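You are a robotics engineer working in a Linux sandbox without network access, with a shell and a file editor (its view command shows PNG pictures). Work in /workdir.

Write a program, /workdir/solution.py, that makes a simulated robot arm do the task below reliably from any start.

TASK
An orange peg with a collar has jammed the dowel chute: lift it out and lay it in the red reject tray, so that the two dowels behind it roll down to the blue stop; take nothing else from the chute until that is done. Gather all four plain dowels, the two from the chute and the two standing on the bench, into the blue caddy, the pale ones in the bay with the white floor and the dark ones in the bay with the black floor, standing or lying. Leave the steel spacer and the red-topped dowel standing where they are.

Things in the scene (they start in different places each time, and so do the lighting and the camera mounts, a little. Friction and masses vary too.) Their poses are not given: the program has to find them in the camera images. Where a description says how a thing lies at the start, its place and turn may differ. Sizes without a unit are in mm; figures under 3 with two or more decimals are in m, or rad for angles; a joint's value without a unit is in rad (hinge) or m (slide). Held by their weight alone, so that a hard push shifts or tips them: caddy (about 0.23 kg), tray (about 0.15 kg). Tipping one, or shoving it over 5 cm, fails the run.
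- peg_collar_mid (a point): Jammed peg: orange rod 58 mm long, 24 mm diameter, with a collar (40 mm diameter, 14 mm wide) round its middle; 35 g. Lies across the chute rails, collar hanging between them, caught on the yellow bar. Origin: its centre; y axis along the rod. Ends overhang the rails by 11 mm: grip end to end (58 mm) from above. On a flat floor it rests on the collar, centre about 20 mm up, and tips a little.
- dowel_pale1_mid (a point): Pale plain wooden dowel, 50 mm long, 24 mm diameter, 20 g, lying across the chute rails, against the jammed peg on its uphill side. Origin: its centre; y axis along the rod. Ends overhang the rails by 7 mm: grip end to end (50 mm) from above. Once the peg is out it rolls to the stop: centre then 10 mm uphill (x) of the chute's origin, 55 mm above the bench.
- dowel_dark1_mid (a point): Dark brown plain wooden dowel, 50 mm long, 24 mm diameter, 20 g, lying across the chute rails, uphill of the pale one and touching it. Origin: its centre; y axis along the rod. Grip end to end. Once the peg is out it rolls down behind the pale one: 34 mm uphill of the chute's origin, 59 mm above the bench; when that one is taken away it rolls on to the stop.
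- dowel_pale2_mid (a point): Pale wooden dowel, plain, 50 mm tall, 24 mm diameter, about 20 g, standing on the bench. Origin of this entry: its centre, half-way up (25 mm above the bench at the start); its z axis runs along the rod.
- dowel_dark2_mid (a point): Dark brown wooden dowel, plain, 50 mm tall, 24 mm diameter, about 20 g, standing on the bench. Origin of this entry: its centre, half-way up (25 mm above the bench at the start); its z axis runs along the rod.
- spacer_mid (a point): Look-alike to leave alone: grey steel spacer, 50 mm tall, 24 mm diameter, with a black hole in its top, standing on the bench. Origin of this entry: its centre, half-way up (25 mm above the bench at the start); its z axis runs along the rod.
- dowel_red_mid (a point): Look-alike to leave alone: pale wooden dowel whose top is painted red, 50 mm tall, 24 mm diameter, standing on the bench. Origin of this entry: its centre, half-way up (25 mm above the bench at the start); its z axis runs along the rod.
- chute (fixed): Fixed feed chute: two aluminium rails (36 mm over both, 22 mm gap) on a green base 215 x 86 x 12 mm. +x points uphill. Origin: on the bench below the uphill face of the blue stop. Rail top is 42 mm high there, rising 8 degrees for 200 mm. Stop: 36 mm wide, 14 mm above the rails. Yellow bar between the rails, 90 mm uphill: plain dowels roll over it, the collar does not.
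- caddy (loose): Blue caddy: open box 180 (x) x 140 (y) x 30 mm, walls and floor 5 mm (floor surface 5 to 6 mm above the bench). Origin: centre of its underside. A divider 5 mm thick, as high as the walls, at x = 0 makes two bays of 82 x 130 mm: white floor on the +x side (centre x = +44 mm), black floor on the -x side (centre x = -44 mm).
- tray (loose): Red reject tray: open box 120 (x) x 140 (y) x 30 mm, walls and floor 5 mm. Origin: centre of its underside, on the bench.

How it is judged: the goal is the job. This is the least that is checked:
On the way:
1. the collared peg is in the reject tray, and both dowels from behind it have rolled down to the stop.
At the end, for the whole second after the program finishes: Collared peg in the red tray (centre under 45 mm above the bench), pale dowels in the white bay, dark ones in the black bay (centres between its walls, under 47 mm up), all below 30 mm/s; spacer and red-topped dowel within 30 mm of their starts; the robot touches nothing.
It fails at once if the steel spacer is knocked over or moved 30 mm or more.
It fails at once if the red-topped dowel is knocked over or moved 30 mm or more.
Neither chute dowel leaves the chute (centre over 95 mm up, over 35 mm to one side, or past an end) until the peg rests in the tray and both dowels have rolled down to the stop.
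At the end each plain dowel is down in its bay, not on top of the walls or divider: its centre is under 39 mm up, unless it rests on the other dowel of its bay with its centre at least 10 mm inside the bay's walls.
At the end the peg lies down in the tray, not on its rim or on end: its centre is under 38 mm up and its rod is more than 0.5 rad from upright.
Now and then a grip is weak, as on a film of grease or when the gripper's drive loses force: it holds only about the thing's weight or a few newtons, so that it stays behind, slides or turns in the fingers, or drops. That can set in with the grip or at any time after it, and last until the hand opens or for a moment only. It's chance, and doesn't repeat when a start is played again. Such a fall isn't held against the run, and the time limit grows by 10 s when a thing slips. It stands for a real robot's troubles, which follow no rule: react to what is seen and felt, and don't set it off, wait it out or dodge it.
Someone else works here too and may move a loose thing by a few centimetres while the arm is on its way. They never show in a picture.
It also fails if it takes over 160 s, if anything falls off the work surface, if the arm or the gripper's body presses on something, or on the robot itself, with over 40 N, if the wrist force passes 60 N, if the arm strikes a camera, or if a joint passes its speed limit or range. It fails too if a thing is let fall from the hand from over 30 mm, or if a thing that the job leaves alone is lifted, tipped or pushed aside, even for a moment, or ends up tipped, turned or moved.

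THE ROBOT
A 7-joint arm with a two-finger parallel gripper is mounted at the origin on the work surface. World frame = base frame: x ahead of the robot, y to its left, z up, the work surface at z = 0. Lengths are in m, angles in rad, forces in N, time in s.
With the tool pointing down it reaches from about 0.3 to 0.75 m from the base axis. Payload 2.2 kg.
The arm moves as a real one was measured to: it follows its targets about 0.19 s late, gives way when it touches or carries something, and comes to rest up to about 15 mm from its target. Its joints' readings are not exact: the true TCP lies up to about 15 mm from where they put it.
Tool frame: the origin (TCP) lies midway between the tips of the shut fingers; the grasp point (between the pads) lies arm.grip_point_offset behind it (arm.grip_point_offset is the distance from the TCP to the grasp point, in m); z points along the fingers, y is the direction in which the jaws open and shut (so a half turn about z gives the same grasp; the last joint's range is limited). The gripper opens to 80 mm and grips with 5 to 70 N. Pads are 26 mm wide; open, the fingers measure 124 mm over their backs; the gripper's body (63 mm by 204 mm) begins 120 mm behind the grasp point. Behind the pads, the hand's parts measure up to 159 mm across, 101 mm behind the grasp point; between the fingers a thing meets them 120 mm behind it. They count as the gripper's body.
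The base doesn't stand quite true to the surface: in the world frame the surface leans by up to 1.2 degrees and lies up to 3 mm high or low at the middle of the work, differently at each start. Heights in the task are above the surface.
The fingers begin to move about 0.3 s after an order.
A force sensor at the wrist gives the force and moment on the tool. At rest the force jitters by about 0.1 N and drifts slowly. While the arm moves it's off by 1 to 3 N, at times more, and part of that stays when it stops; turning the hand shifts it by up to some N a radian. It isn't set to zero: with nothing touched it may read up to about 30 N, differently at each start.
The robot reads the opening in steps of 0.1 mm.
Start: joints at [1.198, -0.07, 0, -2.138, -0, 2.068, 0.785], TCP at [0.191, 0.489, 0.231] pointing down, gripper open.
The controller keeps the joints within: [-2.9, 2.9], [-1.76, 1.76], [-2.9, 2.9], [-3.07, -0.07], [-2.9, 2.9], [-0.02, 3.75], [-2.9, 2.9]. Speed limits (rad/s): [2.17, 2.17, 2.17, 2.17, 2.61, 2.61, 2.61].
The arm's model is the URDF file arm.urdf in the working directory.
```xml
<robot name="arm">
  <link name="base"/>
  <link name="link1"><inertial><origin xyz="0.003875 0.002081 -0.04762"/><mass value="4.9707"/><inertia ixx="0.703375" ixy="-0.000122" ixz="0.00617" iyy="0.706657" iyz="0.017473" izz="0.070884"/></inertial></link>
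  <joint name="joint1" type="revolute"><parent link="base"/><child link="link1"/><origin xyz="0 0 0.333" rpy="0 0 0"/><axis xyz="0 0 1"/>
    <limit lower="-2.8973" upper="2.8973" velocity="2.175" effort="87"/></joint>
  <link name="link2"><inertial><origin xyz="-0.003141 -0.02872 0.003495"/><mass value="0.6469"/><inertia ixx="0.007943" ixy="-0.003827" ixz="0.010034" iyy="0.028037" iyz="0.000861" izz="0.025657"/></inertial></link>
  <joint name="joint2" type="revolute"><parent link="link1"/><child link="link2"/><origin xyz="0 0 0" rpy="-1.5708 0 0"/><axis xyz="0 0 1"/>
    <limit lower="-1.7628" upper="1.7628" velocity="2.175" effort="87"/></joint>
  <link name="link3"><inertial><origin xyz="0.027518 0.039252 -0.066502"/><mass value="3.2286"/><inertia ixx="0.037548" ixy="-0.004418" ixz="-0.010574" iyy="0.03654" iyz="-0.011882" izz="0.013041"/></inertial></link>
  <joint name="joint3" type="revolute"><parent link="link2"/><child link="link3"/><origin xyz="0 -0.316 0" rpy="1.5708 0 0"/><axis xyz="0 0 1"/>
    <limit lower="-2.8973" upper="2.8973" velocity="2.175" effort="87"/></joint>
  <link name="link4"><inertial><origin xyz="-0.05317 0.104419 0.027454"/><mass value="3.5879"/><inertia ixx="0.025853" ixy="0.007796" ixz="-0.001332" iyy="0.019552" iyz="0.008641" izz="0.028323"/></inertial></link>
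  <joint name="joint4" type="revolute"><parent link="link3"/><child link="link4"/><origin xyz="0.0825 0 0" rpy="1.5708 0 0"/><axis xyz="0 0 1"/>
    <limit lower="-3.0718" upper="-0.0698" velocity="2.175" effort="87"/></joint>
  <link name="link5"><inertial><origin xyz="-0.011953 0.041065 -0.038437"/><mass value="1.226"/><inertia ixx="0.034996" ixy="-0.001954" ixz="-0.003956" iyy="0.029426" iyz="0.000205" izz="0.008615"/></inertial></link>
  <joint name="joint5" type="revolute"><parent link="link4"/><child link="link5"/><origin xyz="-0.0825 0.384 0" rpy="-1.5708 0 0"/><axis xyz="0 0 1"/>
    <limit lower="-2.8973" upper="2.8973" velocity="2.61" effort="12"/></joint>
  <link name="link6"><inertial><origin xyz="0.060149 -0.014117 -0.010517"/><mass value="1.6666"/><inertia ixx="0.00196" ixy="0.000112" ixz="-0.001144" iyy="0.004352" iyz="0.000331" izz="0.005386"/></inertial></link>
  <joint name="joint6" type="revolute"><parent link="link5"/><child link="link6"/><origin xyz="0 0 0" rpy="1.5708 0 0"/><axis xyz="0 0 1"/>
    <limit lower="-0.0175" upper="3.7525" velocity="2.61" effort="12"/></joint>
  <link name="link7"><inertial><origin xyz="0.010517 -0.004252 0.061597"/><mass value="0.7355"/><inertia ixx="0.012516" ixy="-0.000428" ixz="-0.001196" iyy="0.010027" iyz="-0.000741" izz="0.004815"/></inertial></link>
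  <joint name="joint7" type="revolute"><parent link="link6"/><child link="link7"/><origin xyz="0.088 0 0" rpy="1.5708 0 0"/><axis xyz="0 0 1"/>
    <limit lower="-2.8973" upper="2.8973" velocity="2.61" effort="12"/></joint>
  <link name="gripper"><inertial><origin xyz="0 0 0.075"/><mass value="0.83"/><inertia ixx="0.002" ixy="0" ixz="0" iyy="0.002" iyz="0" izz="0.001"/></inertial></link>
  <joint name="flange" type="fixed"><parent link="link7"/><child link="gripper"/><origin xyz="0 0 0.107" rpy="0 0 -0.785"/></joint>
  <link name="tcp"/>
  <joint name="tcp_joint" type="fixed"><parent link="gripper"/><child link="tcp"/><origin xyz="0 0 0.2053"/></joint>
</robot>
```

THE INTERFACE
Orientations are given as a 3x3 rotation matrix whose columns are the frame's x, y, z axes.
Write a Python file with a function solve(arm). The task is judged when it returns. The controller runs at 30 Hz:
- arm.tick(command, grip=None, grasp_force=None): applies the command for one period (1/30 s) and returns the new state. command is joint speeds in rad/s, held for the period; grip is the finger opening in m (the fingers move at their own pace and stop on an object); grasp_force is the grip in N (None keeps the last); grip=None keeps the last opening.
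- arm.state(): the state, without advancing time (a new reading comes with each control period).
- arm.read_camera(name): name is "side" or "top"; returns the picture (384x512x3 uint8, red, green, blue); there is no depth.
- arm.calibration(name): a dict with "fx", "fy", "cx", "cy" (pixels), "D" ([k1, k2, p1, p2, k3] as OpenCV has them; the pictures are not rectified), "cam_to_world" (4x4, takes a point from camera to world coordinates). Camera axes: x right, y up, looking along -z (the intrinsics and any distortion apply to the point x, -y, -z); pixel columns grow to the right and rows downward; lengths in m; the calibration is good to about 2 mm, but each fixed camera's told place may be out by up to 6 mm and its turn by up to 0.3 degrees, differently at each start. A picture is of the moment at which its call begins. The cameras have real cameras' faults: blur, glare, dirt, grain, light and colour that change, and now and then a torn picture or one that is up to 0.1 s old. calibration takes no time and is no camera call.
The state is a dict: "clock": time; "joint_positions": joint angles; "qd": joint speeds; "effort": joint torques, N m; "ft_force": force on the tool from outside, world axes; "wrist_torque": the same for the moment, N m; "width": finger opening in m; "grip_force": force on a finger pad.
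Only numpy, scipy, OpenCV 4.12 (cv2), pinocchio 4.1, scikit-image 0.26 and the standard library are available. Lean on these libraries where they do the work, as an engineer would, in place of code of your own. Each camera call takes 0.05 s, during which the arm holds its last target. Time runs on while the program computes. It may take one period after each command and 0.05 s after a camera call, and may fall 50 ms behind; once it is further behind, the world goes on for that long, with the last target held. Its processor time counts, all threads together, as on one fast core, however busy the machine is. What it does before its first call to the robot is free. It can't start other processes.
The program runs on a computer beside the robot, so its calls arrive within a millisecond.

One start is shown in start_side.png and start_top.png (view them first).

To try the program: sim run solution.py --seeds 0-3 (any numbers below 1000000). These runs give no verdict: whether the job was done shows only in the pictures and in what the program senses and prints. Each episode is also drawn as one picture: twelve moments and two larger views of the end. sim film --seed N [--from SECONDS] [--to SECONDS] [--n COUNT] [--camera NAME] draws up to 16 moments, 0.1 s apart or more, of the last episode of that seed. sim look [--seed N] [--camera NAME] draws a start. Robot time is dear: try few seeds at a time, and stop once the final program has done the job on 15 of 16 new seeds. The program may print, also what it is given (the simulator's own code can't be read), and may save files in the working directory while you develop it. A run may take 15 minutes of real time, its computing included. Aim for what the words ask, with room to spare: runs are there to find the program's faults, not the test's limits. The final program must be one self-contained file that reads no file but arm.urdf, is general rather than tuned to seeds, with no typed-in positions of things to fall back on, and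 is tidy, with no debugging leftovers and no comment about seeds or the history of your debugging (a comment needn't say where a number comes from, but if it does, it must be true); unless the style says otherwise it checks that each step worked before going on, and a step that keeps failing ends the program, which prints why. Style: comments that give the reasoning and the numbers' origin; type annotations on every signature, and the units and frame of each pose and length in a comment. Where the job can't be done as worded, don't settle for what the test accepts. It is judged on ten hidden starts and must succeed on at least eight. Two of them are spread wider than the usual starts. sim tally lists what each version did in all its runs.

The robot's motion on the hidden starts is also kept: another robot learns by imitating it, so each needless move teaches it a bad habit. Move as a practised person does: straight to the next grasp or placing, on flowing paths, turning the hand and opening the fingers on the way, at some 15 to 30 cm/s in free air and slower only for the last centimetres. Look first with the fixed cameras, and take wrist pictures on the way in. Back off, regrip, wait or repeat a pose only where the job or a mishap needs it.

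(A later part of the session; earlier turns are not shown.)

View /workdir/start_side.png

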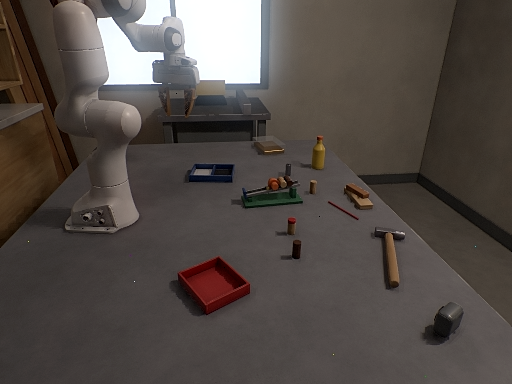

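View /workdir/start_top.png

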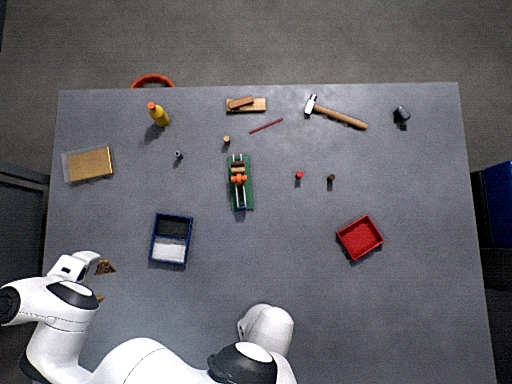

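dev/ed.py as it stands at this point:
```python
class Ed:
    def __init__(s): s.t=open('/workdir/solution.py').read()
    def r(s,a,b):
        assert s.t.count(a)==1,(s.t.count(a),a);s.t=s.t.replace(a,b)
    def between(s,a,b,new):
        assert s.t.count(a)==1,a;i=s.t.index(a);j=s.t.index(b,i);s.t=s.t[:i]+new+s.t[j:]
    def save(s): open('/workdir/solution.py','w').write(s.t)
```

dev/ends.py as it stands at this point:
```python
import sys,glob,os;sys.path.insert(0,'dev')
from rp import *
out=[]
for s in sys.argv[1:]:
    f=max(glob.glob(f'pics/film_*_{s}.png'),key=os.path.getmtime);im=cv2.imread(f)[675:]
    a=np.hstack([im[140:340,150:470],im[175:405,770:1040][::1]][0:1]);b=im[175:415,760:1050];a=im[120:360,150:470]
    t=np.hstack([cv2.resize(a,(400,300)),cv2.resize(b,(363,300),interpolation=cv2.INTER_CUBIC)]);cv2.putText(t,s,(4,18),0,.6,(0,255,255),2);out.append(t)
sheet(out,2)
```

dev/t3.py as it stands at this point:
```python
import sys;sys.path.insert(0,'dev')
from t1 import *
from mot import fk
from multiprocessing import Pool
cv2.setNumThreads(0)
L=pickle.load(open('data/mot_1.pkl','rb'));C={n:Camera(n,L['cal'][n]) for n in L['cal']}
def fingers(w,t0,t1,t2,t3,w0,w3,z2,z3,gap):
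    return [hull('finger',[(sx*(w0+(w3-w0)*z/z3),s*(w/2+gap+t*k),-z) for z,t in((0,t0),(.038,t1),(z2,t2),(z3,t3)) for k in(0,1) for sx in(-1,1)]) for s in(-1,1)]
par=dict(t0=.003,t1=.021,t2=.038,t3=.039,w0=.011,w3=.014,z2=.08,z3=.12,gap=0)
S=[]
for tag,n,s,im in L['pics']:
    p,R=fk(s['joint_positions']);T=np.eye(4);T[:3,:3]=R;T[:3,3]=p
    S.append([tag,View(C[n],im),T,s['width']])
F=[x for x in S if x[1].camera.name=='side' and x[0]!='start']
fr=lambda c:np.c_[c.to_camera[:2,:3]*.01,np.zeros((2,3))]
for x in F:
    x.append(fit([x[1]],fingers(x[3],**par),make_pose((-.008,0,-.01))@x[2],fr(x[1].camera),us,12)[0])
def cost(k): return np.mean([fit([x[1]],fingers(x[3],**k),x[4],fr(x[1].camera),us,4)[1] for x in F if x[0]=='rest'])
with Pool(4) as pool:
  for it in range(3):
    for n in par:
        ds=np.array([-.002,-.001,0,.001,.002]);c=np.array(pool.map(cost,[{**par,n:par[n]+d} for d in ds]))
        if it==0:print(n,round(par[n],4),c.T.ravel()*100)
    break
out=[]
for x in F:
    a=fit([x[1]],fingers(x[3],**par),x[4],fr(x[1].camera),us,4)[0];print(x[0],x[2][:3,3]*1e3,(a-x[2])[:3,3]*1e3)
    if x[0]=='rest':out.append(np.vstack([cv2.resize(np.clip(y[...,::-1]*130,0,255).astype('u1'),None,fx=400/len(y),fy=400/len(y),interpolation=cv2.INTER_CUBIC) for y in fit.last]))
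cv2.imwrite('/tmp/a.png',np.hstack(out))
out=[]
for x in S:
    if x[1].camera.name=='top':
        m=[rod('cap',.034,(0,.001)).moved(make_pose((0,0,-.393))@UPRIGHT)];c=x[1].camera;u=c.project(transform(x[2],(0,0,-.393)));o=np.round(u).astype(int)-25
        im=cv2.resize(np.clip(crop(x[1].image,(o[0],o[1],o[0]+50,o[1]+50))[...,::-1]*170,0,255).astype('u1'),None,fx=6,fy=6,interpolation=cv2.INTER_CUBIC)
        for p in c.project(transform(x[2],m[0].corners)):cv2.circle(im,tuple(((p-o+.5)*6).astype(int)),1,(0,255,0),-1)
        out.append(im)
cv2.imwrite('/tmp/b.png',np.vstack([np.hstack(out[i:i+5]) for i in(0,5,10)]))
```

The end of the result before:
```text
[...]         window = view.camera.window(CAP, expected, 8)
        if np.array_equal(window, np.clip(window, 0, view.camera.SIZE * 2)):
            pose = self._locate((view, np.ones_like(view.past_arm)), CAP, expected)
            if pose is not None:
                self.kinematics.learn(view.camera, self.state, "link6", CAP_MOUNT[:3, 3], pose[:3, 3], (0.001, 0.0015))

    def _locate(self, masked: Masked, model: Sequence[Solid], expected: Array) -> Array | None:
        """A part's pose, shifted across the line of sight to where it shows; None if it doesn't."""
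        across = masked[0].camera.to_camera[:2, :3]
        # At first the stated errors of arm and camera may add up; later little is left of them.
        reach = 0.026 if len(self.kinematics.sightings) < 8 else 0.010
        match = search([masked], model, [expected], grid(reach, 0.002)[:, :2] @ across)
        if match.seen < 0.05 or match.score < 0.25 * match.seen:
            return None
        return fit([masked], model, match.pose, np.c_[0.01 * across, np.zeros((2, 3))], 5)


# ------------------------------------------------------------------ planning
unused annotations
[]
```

```bash
cd /workdir; python3 - <<'E'
import sys;sys.path.insert(0,'dev')
from ed import Ed
e=Ed()
e.r("Sizes come from the task's description unless they are marked as measured.","Things' sizes come from the task's description unless marked as measured or estimated.")
e.r("# Every rod has its origin at its centre and its y axis along it.","# Each thing in its own frame, m. A rod has its origin at its centre and its y axis along it.\n# The spacer's hole and the length of the red paint are estimated from pictures.")
e.r("        match = search(masked, model, [nudged(thing.pose","        # \"A few centimetres\" is taken as up to 72 mm; the 3 mm step is about a pixel.\n        match = search(masked, model, [nudged(thing.pose")
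e.r("    def spot(self) -> Array:\n",'    def spot(self) -> Array:\n        """The TCP\'s spot: bench frame, m and rad."""\n')
e.r("    def unsmoothed(self, time: Array | float) -> Array:\n",'    def unsmoothed(self, time: Array | float) -> Array:\n        """The spot on the straight legs at a time (s)."""\n')
e.r("    def at(self, time: float) -> Array:\n",'    def at(self, time: float) -> Array:\n        """The spot on the smoothed course at a time (s)."""\n')
e.r("    def floor_at(","    def floor_at(")
e.save()
E
md5sum solution.py; sim run solution.py --seeds 1000-1007 | grep -v "drawn, pic"; python3 dev/ends.py $(seq 1000 1007)
```

View /tmp/a.png

```text
9d6e3a33f311b109002b87cfd0f2ec91  solution.py
seed 1000: ran (40.16 s, 1.14 s of it while the program computed)
  peaks (forces smoothed over 0.04 s; joint_speed as a share of its limit): {'wrist_N': 5.61, 'joint_speed': 0.65}; upsets: ['tray was moved 30 mm at 2.2 s']
  printed:
    The tray has moved by 29 mm.
    The grip on the peg went slack; gripping again.
    Done: the peg is in the tray and the four dowels are in their bays.
seed 1001: ran (39.43 s, 0.89 s of it while the program computed)
  peaks (forces smoothed over 0.04 s; joint_speed as a share of its limit): {'wrist_N': 7.62, 'joint_speed': 0.41}; upsets: ['tray was moved 31 mm at 2.7 s']
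  printed:
    The tray has moved by 32 mm.
    Done: the peg is in the tray and the four dowels are in their bays.
seed 1002: ran (41.93 s, 1.3 s of it while the program computed)
  peaks (forces smoothed over 0.04 s; joint_speed as a share of its limit): {'wrist_N': 6.92, 'joint_speed': 0.39}
  printed:
    Done: the peg is in the tray and the four dowels are in their bays.
seed 1003: ran (42.36 s, 1.56 s of it while the program computed)
  peaks (forces smoothed over 0.04 s; joint_speed as a share of its limit): {'wrist_N': 7.29, 'joint_speed': 0.44}; upsets: ['tray was moved 34 mm at 2.2 s']
  printed:
    The tray has moved by 34 mm.
    The grip on the pale dowel went slack; gripping again.
    Done: the peg is in the tray and the four dowels are in their bays.
seed 1004: ran (43.51 s, 0.91 s of it while the program computed)
  peaks (forces smoothed over 0.04 s; joint_speed as a share of its limit): {'wrist_N': 7.04, 'joint_speed': 0.67}; upsets: ['tray was moved 32 mm at 6.8 s']
  printed:
    The tray has moved by 32 mm.
    Done: the peg is in the tray and the four dowels are in their bays.
seed 1005: ran (40.39 s, 1.72 s of it while the program computed)
  peaks (forces smoothed over 0.04 s; joint_speed as a share of its limit): {'wrist_N': 7.49, 'joint_speed': 0.47}
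  printed:
    The pale dowel has moved by 6 mm.
    Done: the peg is in the tray and the four dowels are in their bays.
seed 1006: ran (38.32 s, 1.07 s of it while the program computed)
  peaks (forces smoothed over 0.04 s; joint_speed as a share of its limit): {'wrist_N': 5.16, 'joint_speed': 0.61}; upsets: ['tray was moved 27 mm at 3.0 s']
  printed:
    The tray has moved by 27 mm.
    Done: the peg is in the tray and the four dowels are in their bays.
seed 1007: ran (44.53 s, 1.61 s of it while the program computed)
  peaks (forces smoothed over 0.04 s; joint_speed as a share of its limit): {'wrist_N': 4.44, 'joint_speed': 0.46}; upsets: ['tray was moved 19 mm at 6.9 s']
  printed:
    The tray has moved by 19 mm.
    Done: the peg is in the tray and the four dowels are in their bays.
8 run
```

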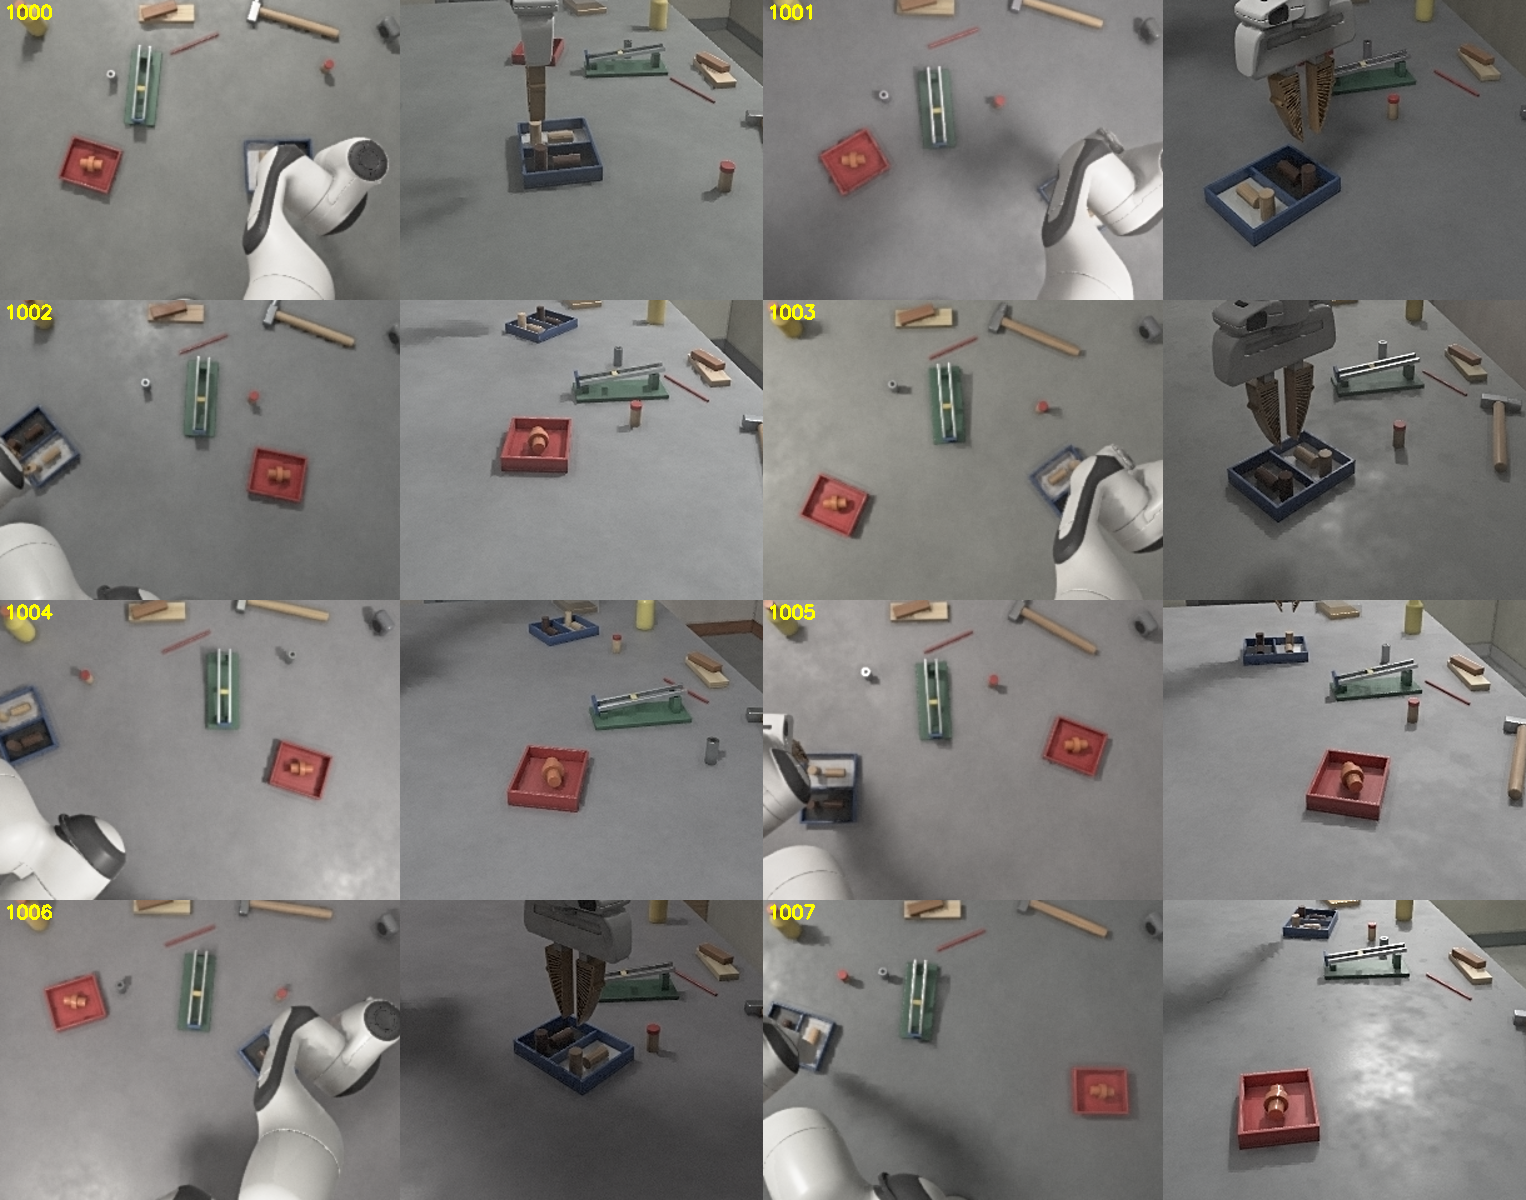

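```bash
cd /workdir; md5sum solution.py; sim run solution.py --seeds 1008-1015 | grep -v "drawn, pic"; python3 dev/ends.py $(seq 1008 1015); python3 - <<'E'
import cv2,glob,numpy as np
out=[]
for s in range(1000,1016):
    im=cv2.imread(glob.glob(f'pics/film_*_{s}.png')[0])[675:,600:];h=cv2.cvtColor(im,cv2.COLOR_BGR2HSV);m=((abs(h[...,0].astype(int)-112)<14)&(h[...,1]>70)).astype('f4');m[:160]=0;m[:,380:]=0
    x,y=cv2.minMaxLoc(cv2.GaussianBlur(m,(0,0),22))[3];r=38 if y<260 else 62
    t=cv2.resize(im[y-r*3//4:y+r*3//4,x-r:x+r],(380,285),interpolation=cv2.INTER_CUBIC);t=(255*(t/255)**.7).astype('u1');cv2.putText(t,str(s),(4,18),0,.6,(0,255,255),2);out.append(t)
cv2.imwrite('/tmp/b.png',np.vstack([np.hstack(out[i:i+4]) for i in range(0,16,4)]))
E
```

View /tmp/a.png

View /tmp/b.png

```text
9d6e3a33f311b109002b87cfd0f2ec91  solution.py
seed 1008: ran (42.62 s, 1.47 s of it while the program computed)
  peaks (forces smoothed over 0.04 s; joint_speed as a share of its limit): {'wrist_N': 4.01, 'joint_speed': 0.47}; upsets: ['tray was moved 19 mm at 9.1 s']
  printed:
    The grip on the peg went slack; gripping again.
    The grip on the peg went slack; gripping again.
    The tray has moved by 19 mm.
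    Done: the peg is in the tray and the four dowels are in their bays.
seed 1009: ran (42.4 s, 1.38 s of it while the program computed)
  peaks (forces smoothed over 0.04 s; joint_speed as a share of its limit): {'wrist_N': 6.2, 'joint_speed': 0.43}; upsets: ['tray was moved 32 mm at 6.7 s']
  printed:
    The tray has moved by 32 mm.
    Done: the peg is in the tray and the four dowels are in their bays.
seed 1010: ran (43.58 s, 1.32 s of it while the program computed)
  peaks (forces smoothed over 0.04 s; joint_speed as a share of its limit): {'wrist_N': 5.59, 'joint_speed': 0.35}
  printed:
    The grip on the peg went slack; gripping again.
    The grip on the pale dowel went slack; gripping again.
    Done: the peg is in the tray and the four dowels are in their bays.
seed 1011: ran (42.97 s, 0.95 s of it while the program computed)
  peaks (forces smoothed over 0.04 s; joint_speed as a share of its limit): {'wrist_N': 6.4, 'joint_speed': 0.38}; upsets: ['tray was moved 32 mm at 6.9 s']
  printed:
    The tray has moved by 32 mm.
    The grip on the pale dowel went slack; gripping again.
    Done: the peg is in the tray and the four dowels are in their bays.
seed 1012: ran (39.17 s, 0.9 s of it while the program computed)
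  peaks (forces smoothed over 0.04 s; joint_speed as a share of its limit): {'wrist_N': 7.05, 'joint_speed': 0.52}
  printed:
    The grip on the pale dowel went slack; gripping again.
    Done: the peg is in the tray and the four dowels are in their bays.
seed 1013: ran (39.84 s, 1.18 s of it while the program computed)
  peaks (forces smoothed over 0.04 s; joint_speed as a share of its limit): {'wrist_N': 6.76, 'joint_speed': 0.43}; upsets: ['tray was moved 30 mm at 2.7 s']
  printed:
    The tray has moved by 31 mm.
    Done: the peg is in the tray and the four dowels are in their bays.
seed 1014: ran (37.27 s, 0.9 s of it while the program computed)
  peaks (forces smoothed over 0.04 s; joint_speed as a share of its limit): {'wrist_N': 6.07, 'joint_speed': 0.52}
  printed:
    The grip on the pale dowel went slack; gripping again.
    Done: the peg is in the tray and the four dowels are in their bays.
seed 1015: ran (40.05 s, 0.95 s of it while the program computed)
  peaks (forces smoothed over 0.04 s; joint_speed as a share of its limit): {'wrist_N': 6.34, 'joint_speed': 0.64}; upsets: ['tray was moved 29 mm at 2.4 s']
  printed:
    The tray has moved by 28 mm.
    Done: the peg is in the tray and the four dowels are in their bays.
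8 run
Traceback (most recent call last):
  File "<stdin>", line 6, in <module>
cv2.error: OpenCV(4.12.0) /io/opencv/modules/imgproc/src/resize.cpp:4208: error: (-215:Assertion failed) !ssize.empty() in function 'resize'
```

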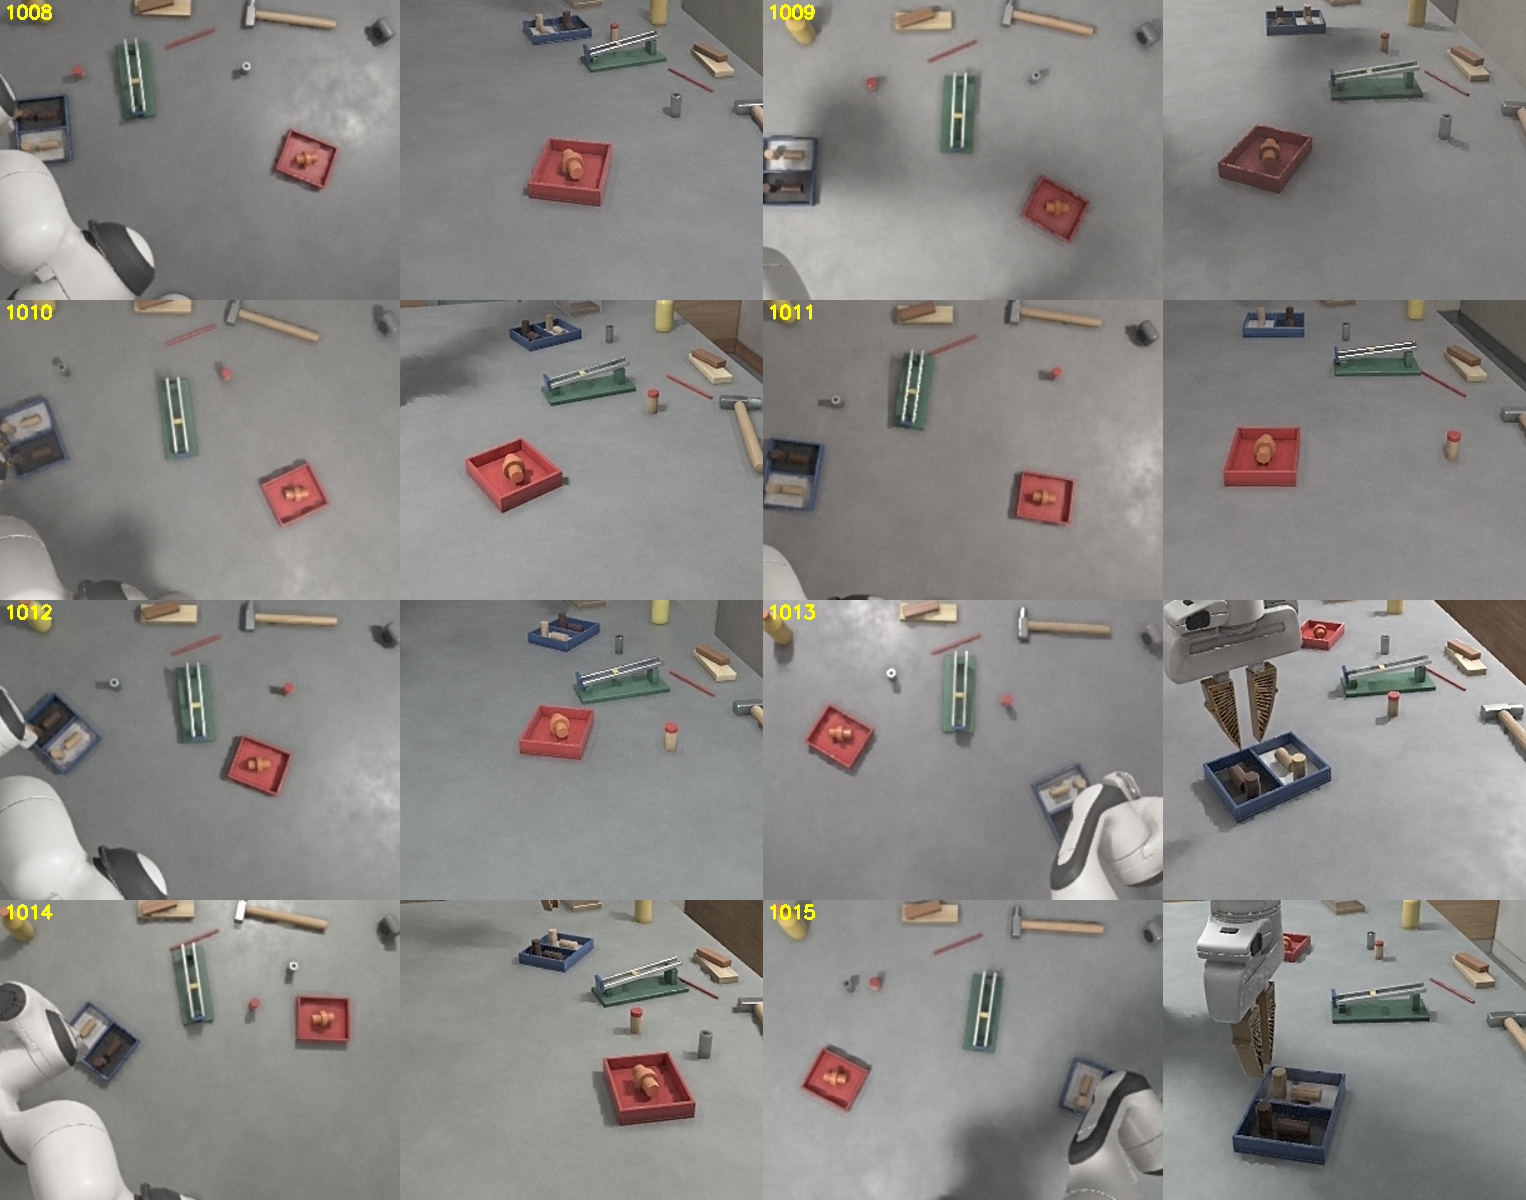

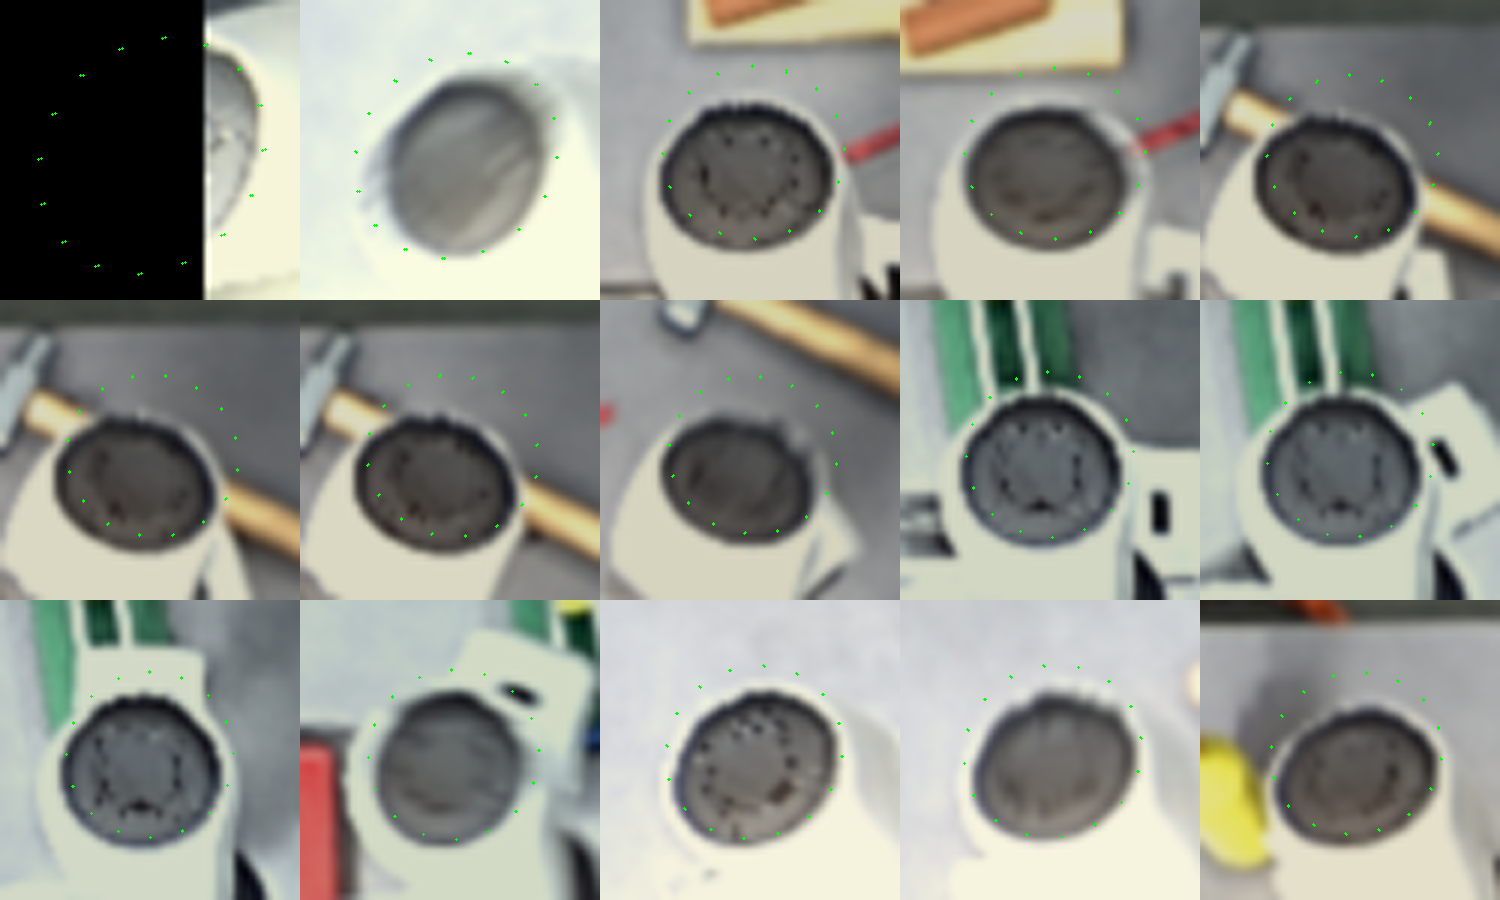

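```bash
cd /workdir; python3 - <<'E'
import cv2,glob,numpy as np
C=[(558,152),(1272,192),(540,325),(1290,475),(563,630),(1275,650),(574,1052),(1310,920),(556,28),(1295,20),(545,333),(1273,323),(563,632),(1266,775),(556,950),(1290,1112)]
out=[]
for i,s in enumerate(range(1000,1016)):
    im=cv2.imread(glob.glob(f'pics/film_*_{s}.png')[0])[675:];x=int((C[i][0]%763-400)*.8+760);y=int(C[i][1]%300*.8+175);r=38 if y<240 else 64
    t=cv2.resize(im[y-r*3//4:y+r*3//4,x-r:x+r],(380,285),interpolation=cv2.INTER_CUBIC);t=(255*(t/255)**.7).astype('u1');cv2.putText(t,str(s),(4,18),0,.6,(0,255,255),2);out.append(t)
cv2.imwrite('/tmp/c.png',np.vstack([np.hstack(out[i:i+4]) for i in range(0,16,4)]))
E
sim tally | tail -20; md5sum solution.py; grep -niE "seed|debug|open\(" solution.py; rm -rf __pycache__
```

View /tmp/c.png

```text
version 1, dev/cap.py: 2 runs, on seeds 0-1; peak wrist force 0 N, highest fall 0 mm, largest shift of a thing to be left alone 0 mm
version 2, dev/cap.py: 56 runs, on seeds 0-55; peak wrist force 0 N, highest fall 0 mm, largest shift of a thing to be left alone 0 mm
version 3, dev/mot.py: 1 runs, on seeds 1; peak wrist force 3 N, highest fall 0 mm, largest shift of a thing to be left alone 0 mm
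version 4, dev/logged.py: 1 runs, on seeds 1; peak wrist force 20 N, highest fall 1 mm, largest shift of a thing to be left alone 0 mm
version 5, dev/logged.py: 3 runs, on seeds 0,2,4; peak wrist force 11 N, highest fall 0 mm, largest shift of a thing to be left alone 0 mm
version 6, dev/logged.py: 4 runs, on seeds 2,4,11-12; peak wrist force 20 N, highest fall 4 mm, largest shift of a thing to be left alone 0 mm
version 7, dev/logged.py: 4 runs, on seeds 3,5-6,9; peak wrist force 8 N, highest fall 0 mm, largest shift of a thing to be left alone 0 mm
version 8, dev/logged.py: 3 runs, on seeds 7-8,13; peak wrist force 8 N, highest fall 80 mm, largest shift of a thing to be left alone 0 mm
version 9, dev/logged.py: 1 runs, on seeds 7; peak wrist force 6 N, highest fall 61 mm, largest shift of a thing to be left alone 0 mm
version 10, dev/logged.py: 2 runs, on seeds 19,51; peak wrist force 6 N, highest fall 0 mm, largest shift of a thing to be left alone 0 mm
version 11, dev/logged.py: 2 runs, on seeds 22,24; peak wrist force 7 N, highest fall 0 mm, largest shift of a thing to be left alone 0 mm
version 12, solution.py as it stands: 16 runs, on seeds 1000-1015; peak wrist force 8 N, highest fall 0 mm, largest shift of a thing to be left alone 0 mm
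9d6e3a33f311b109002b87cfd0f2ec91  solution.py
```

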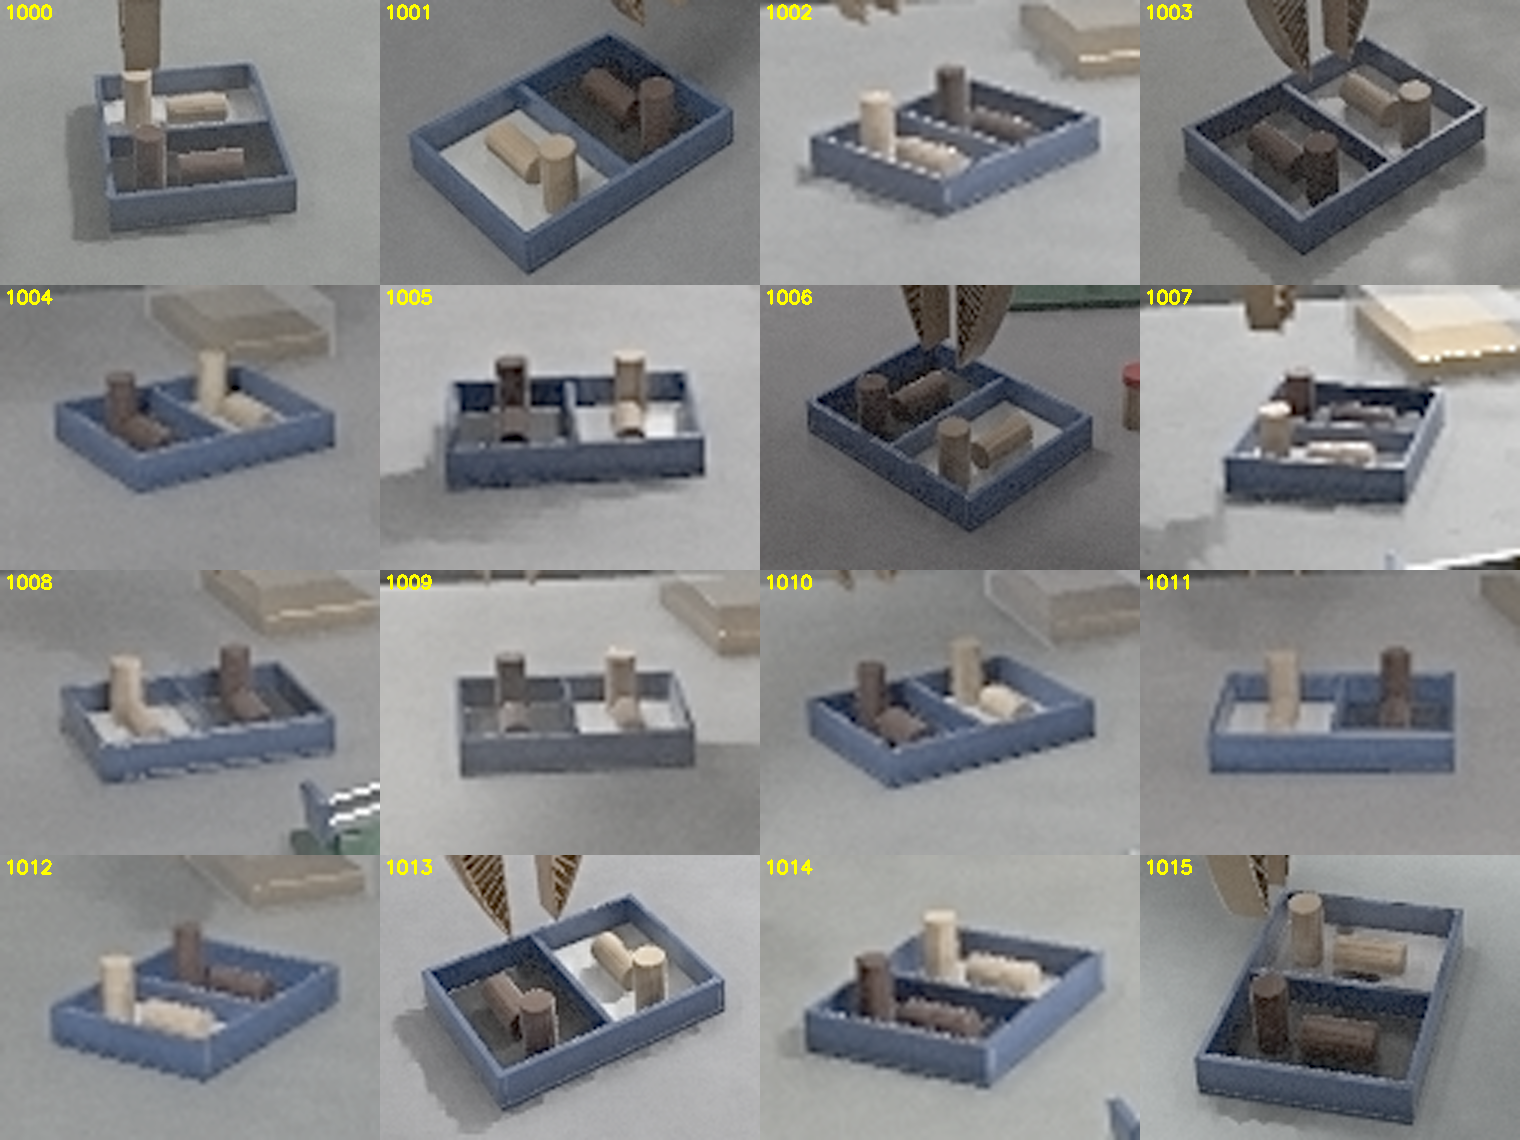

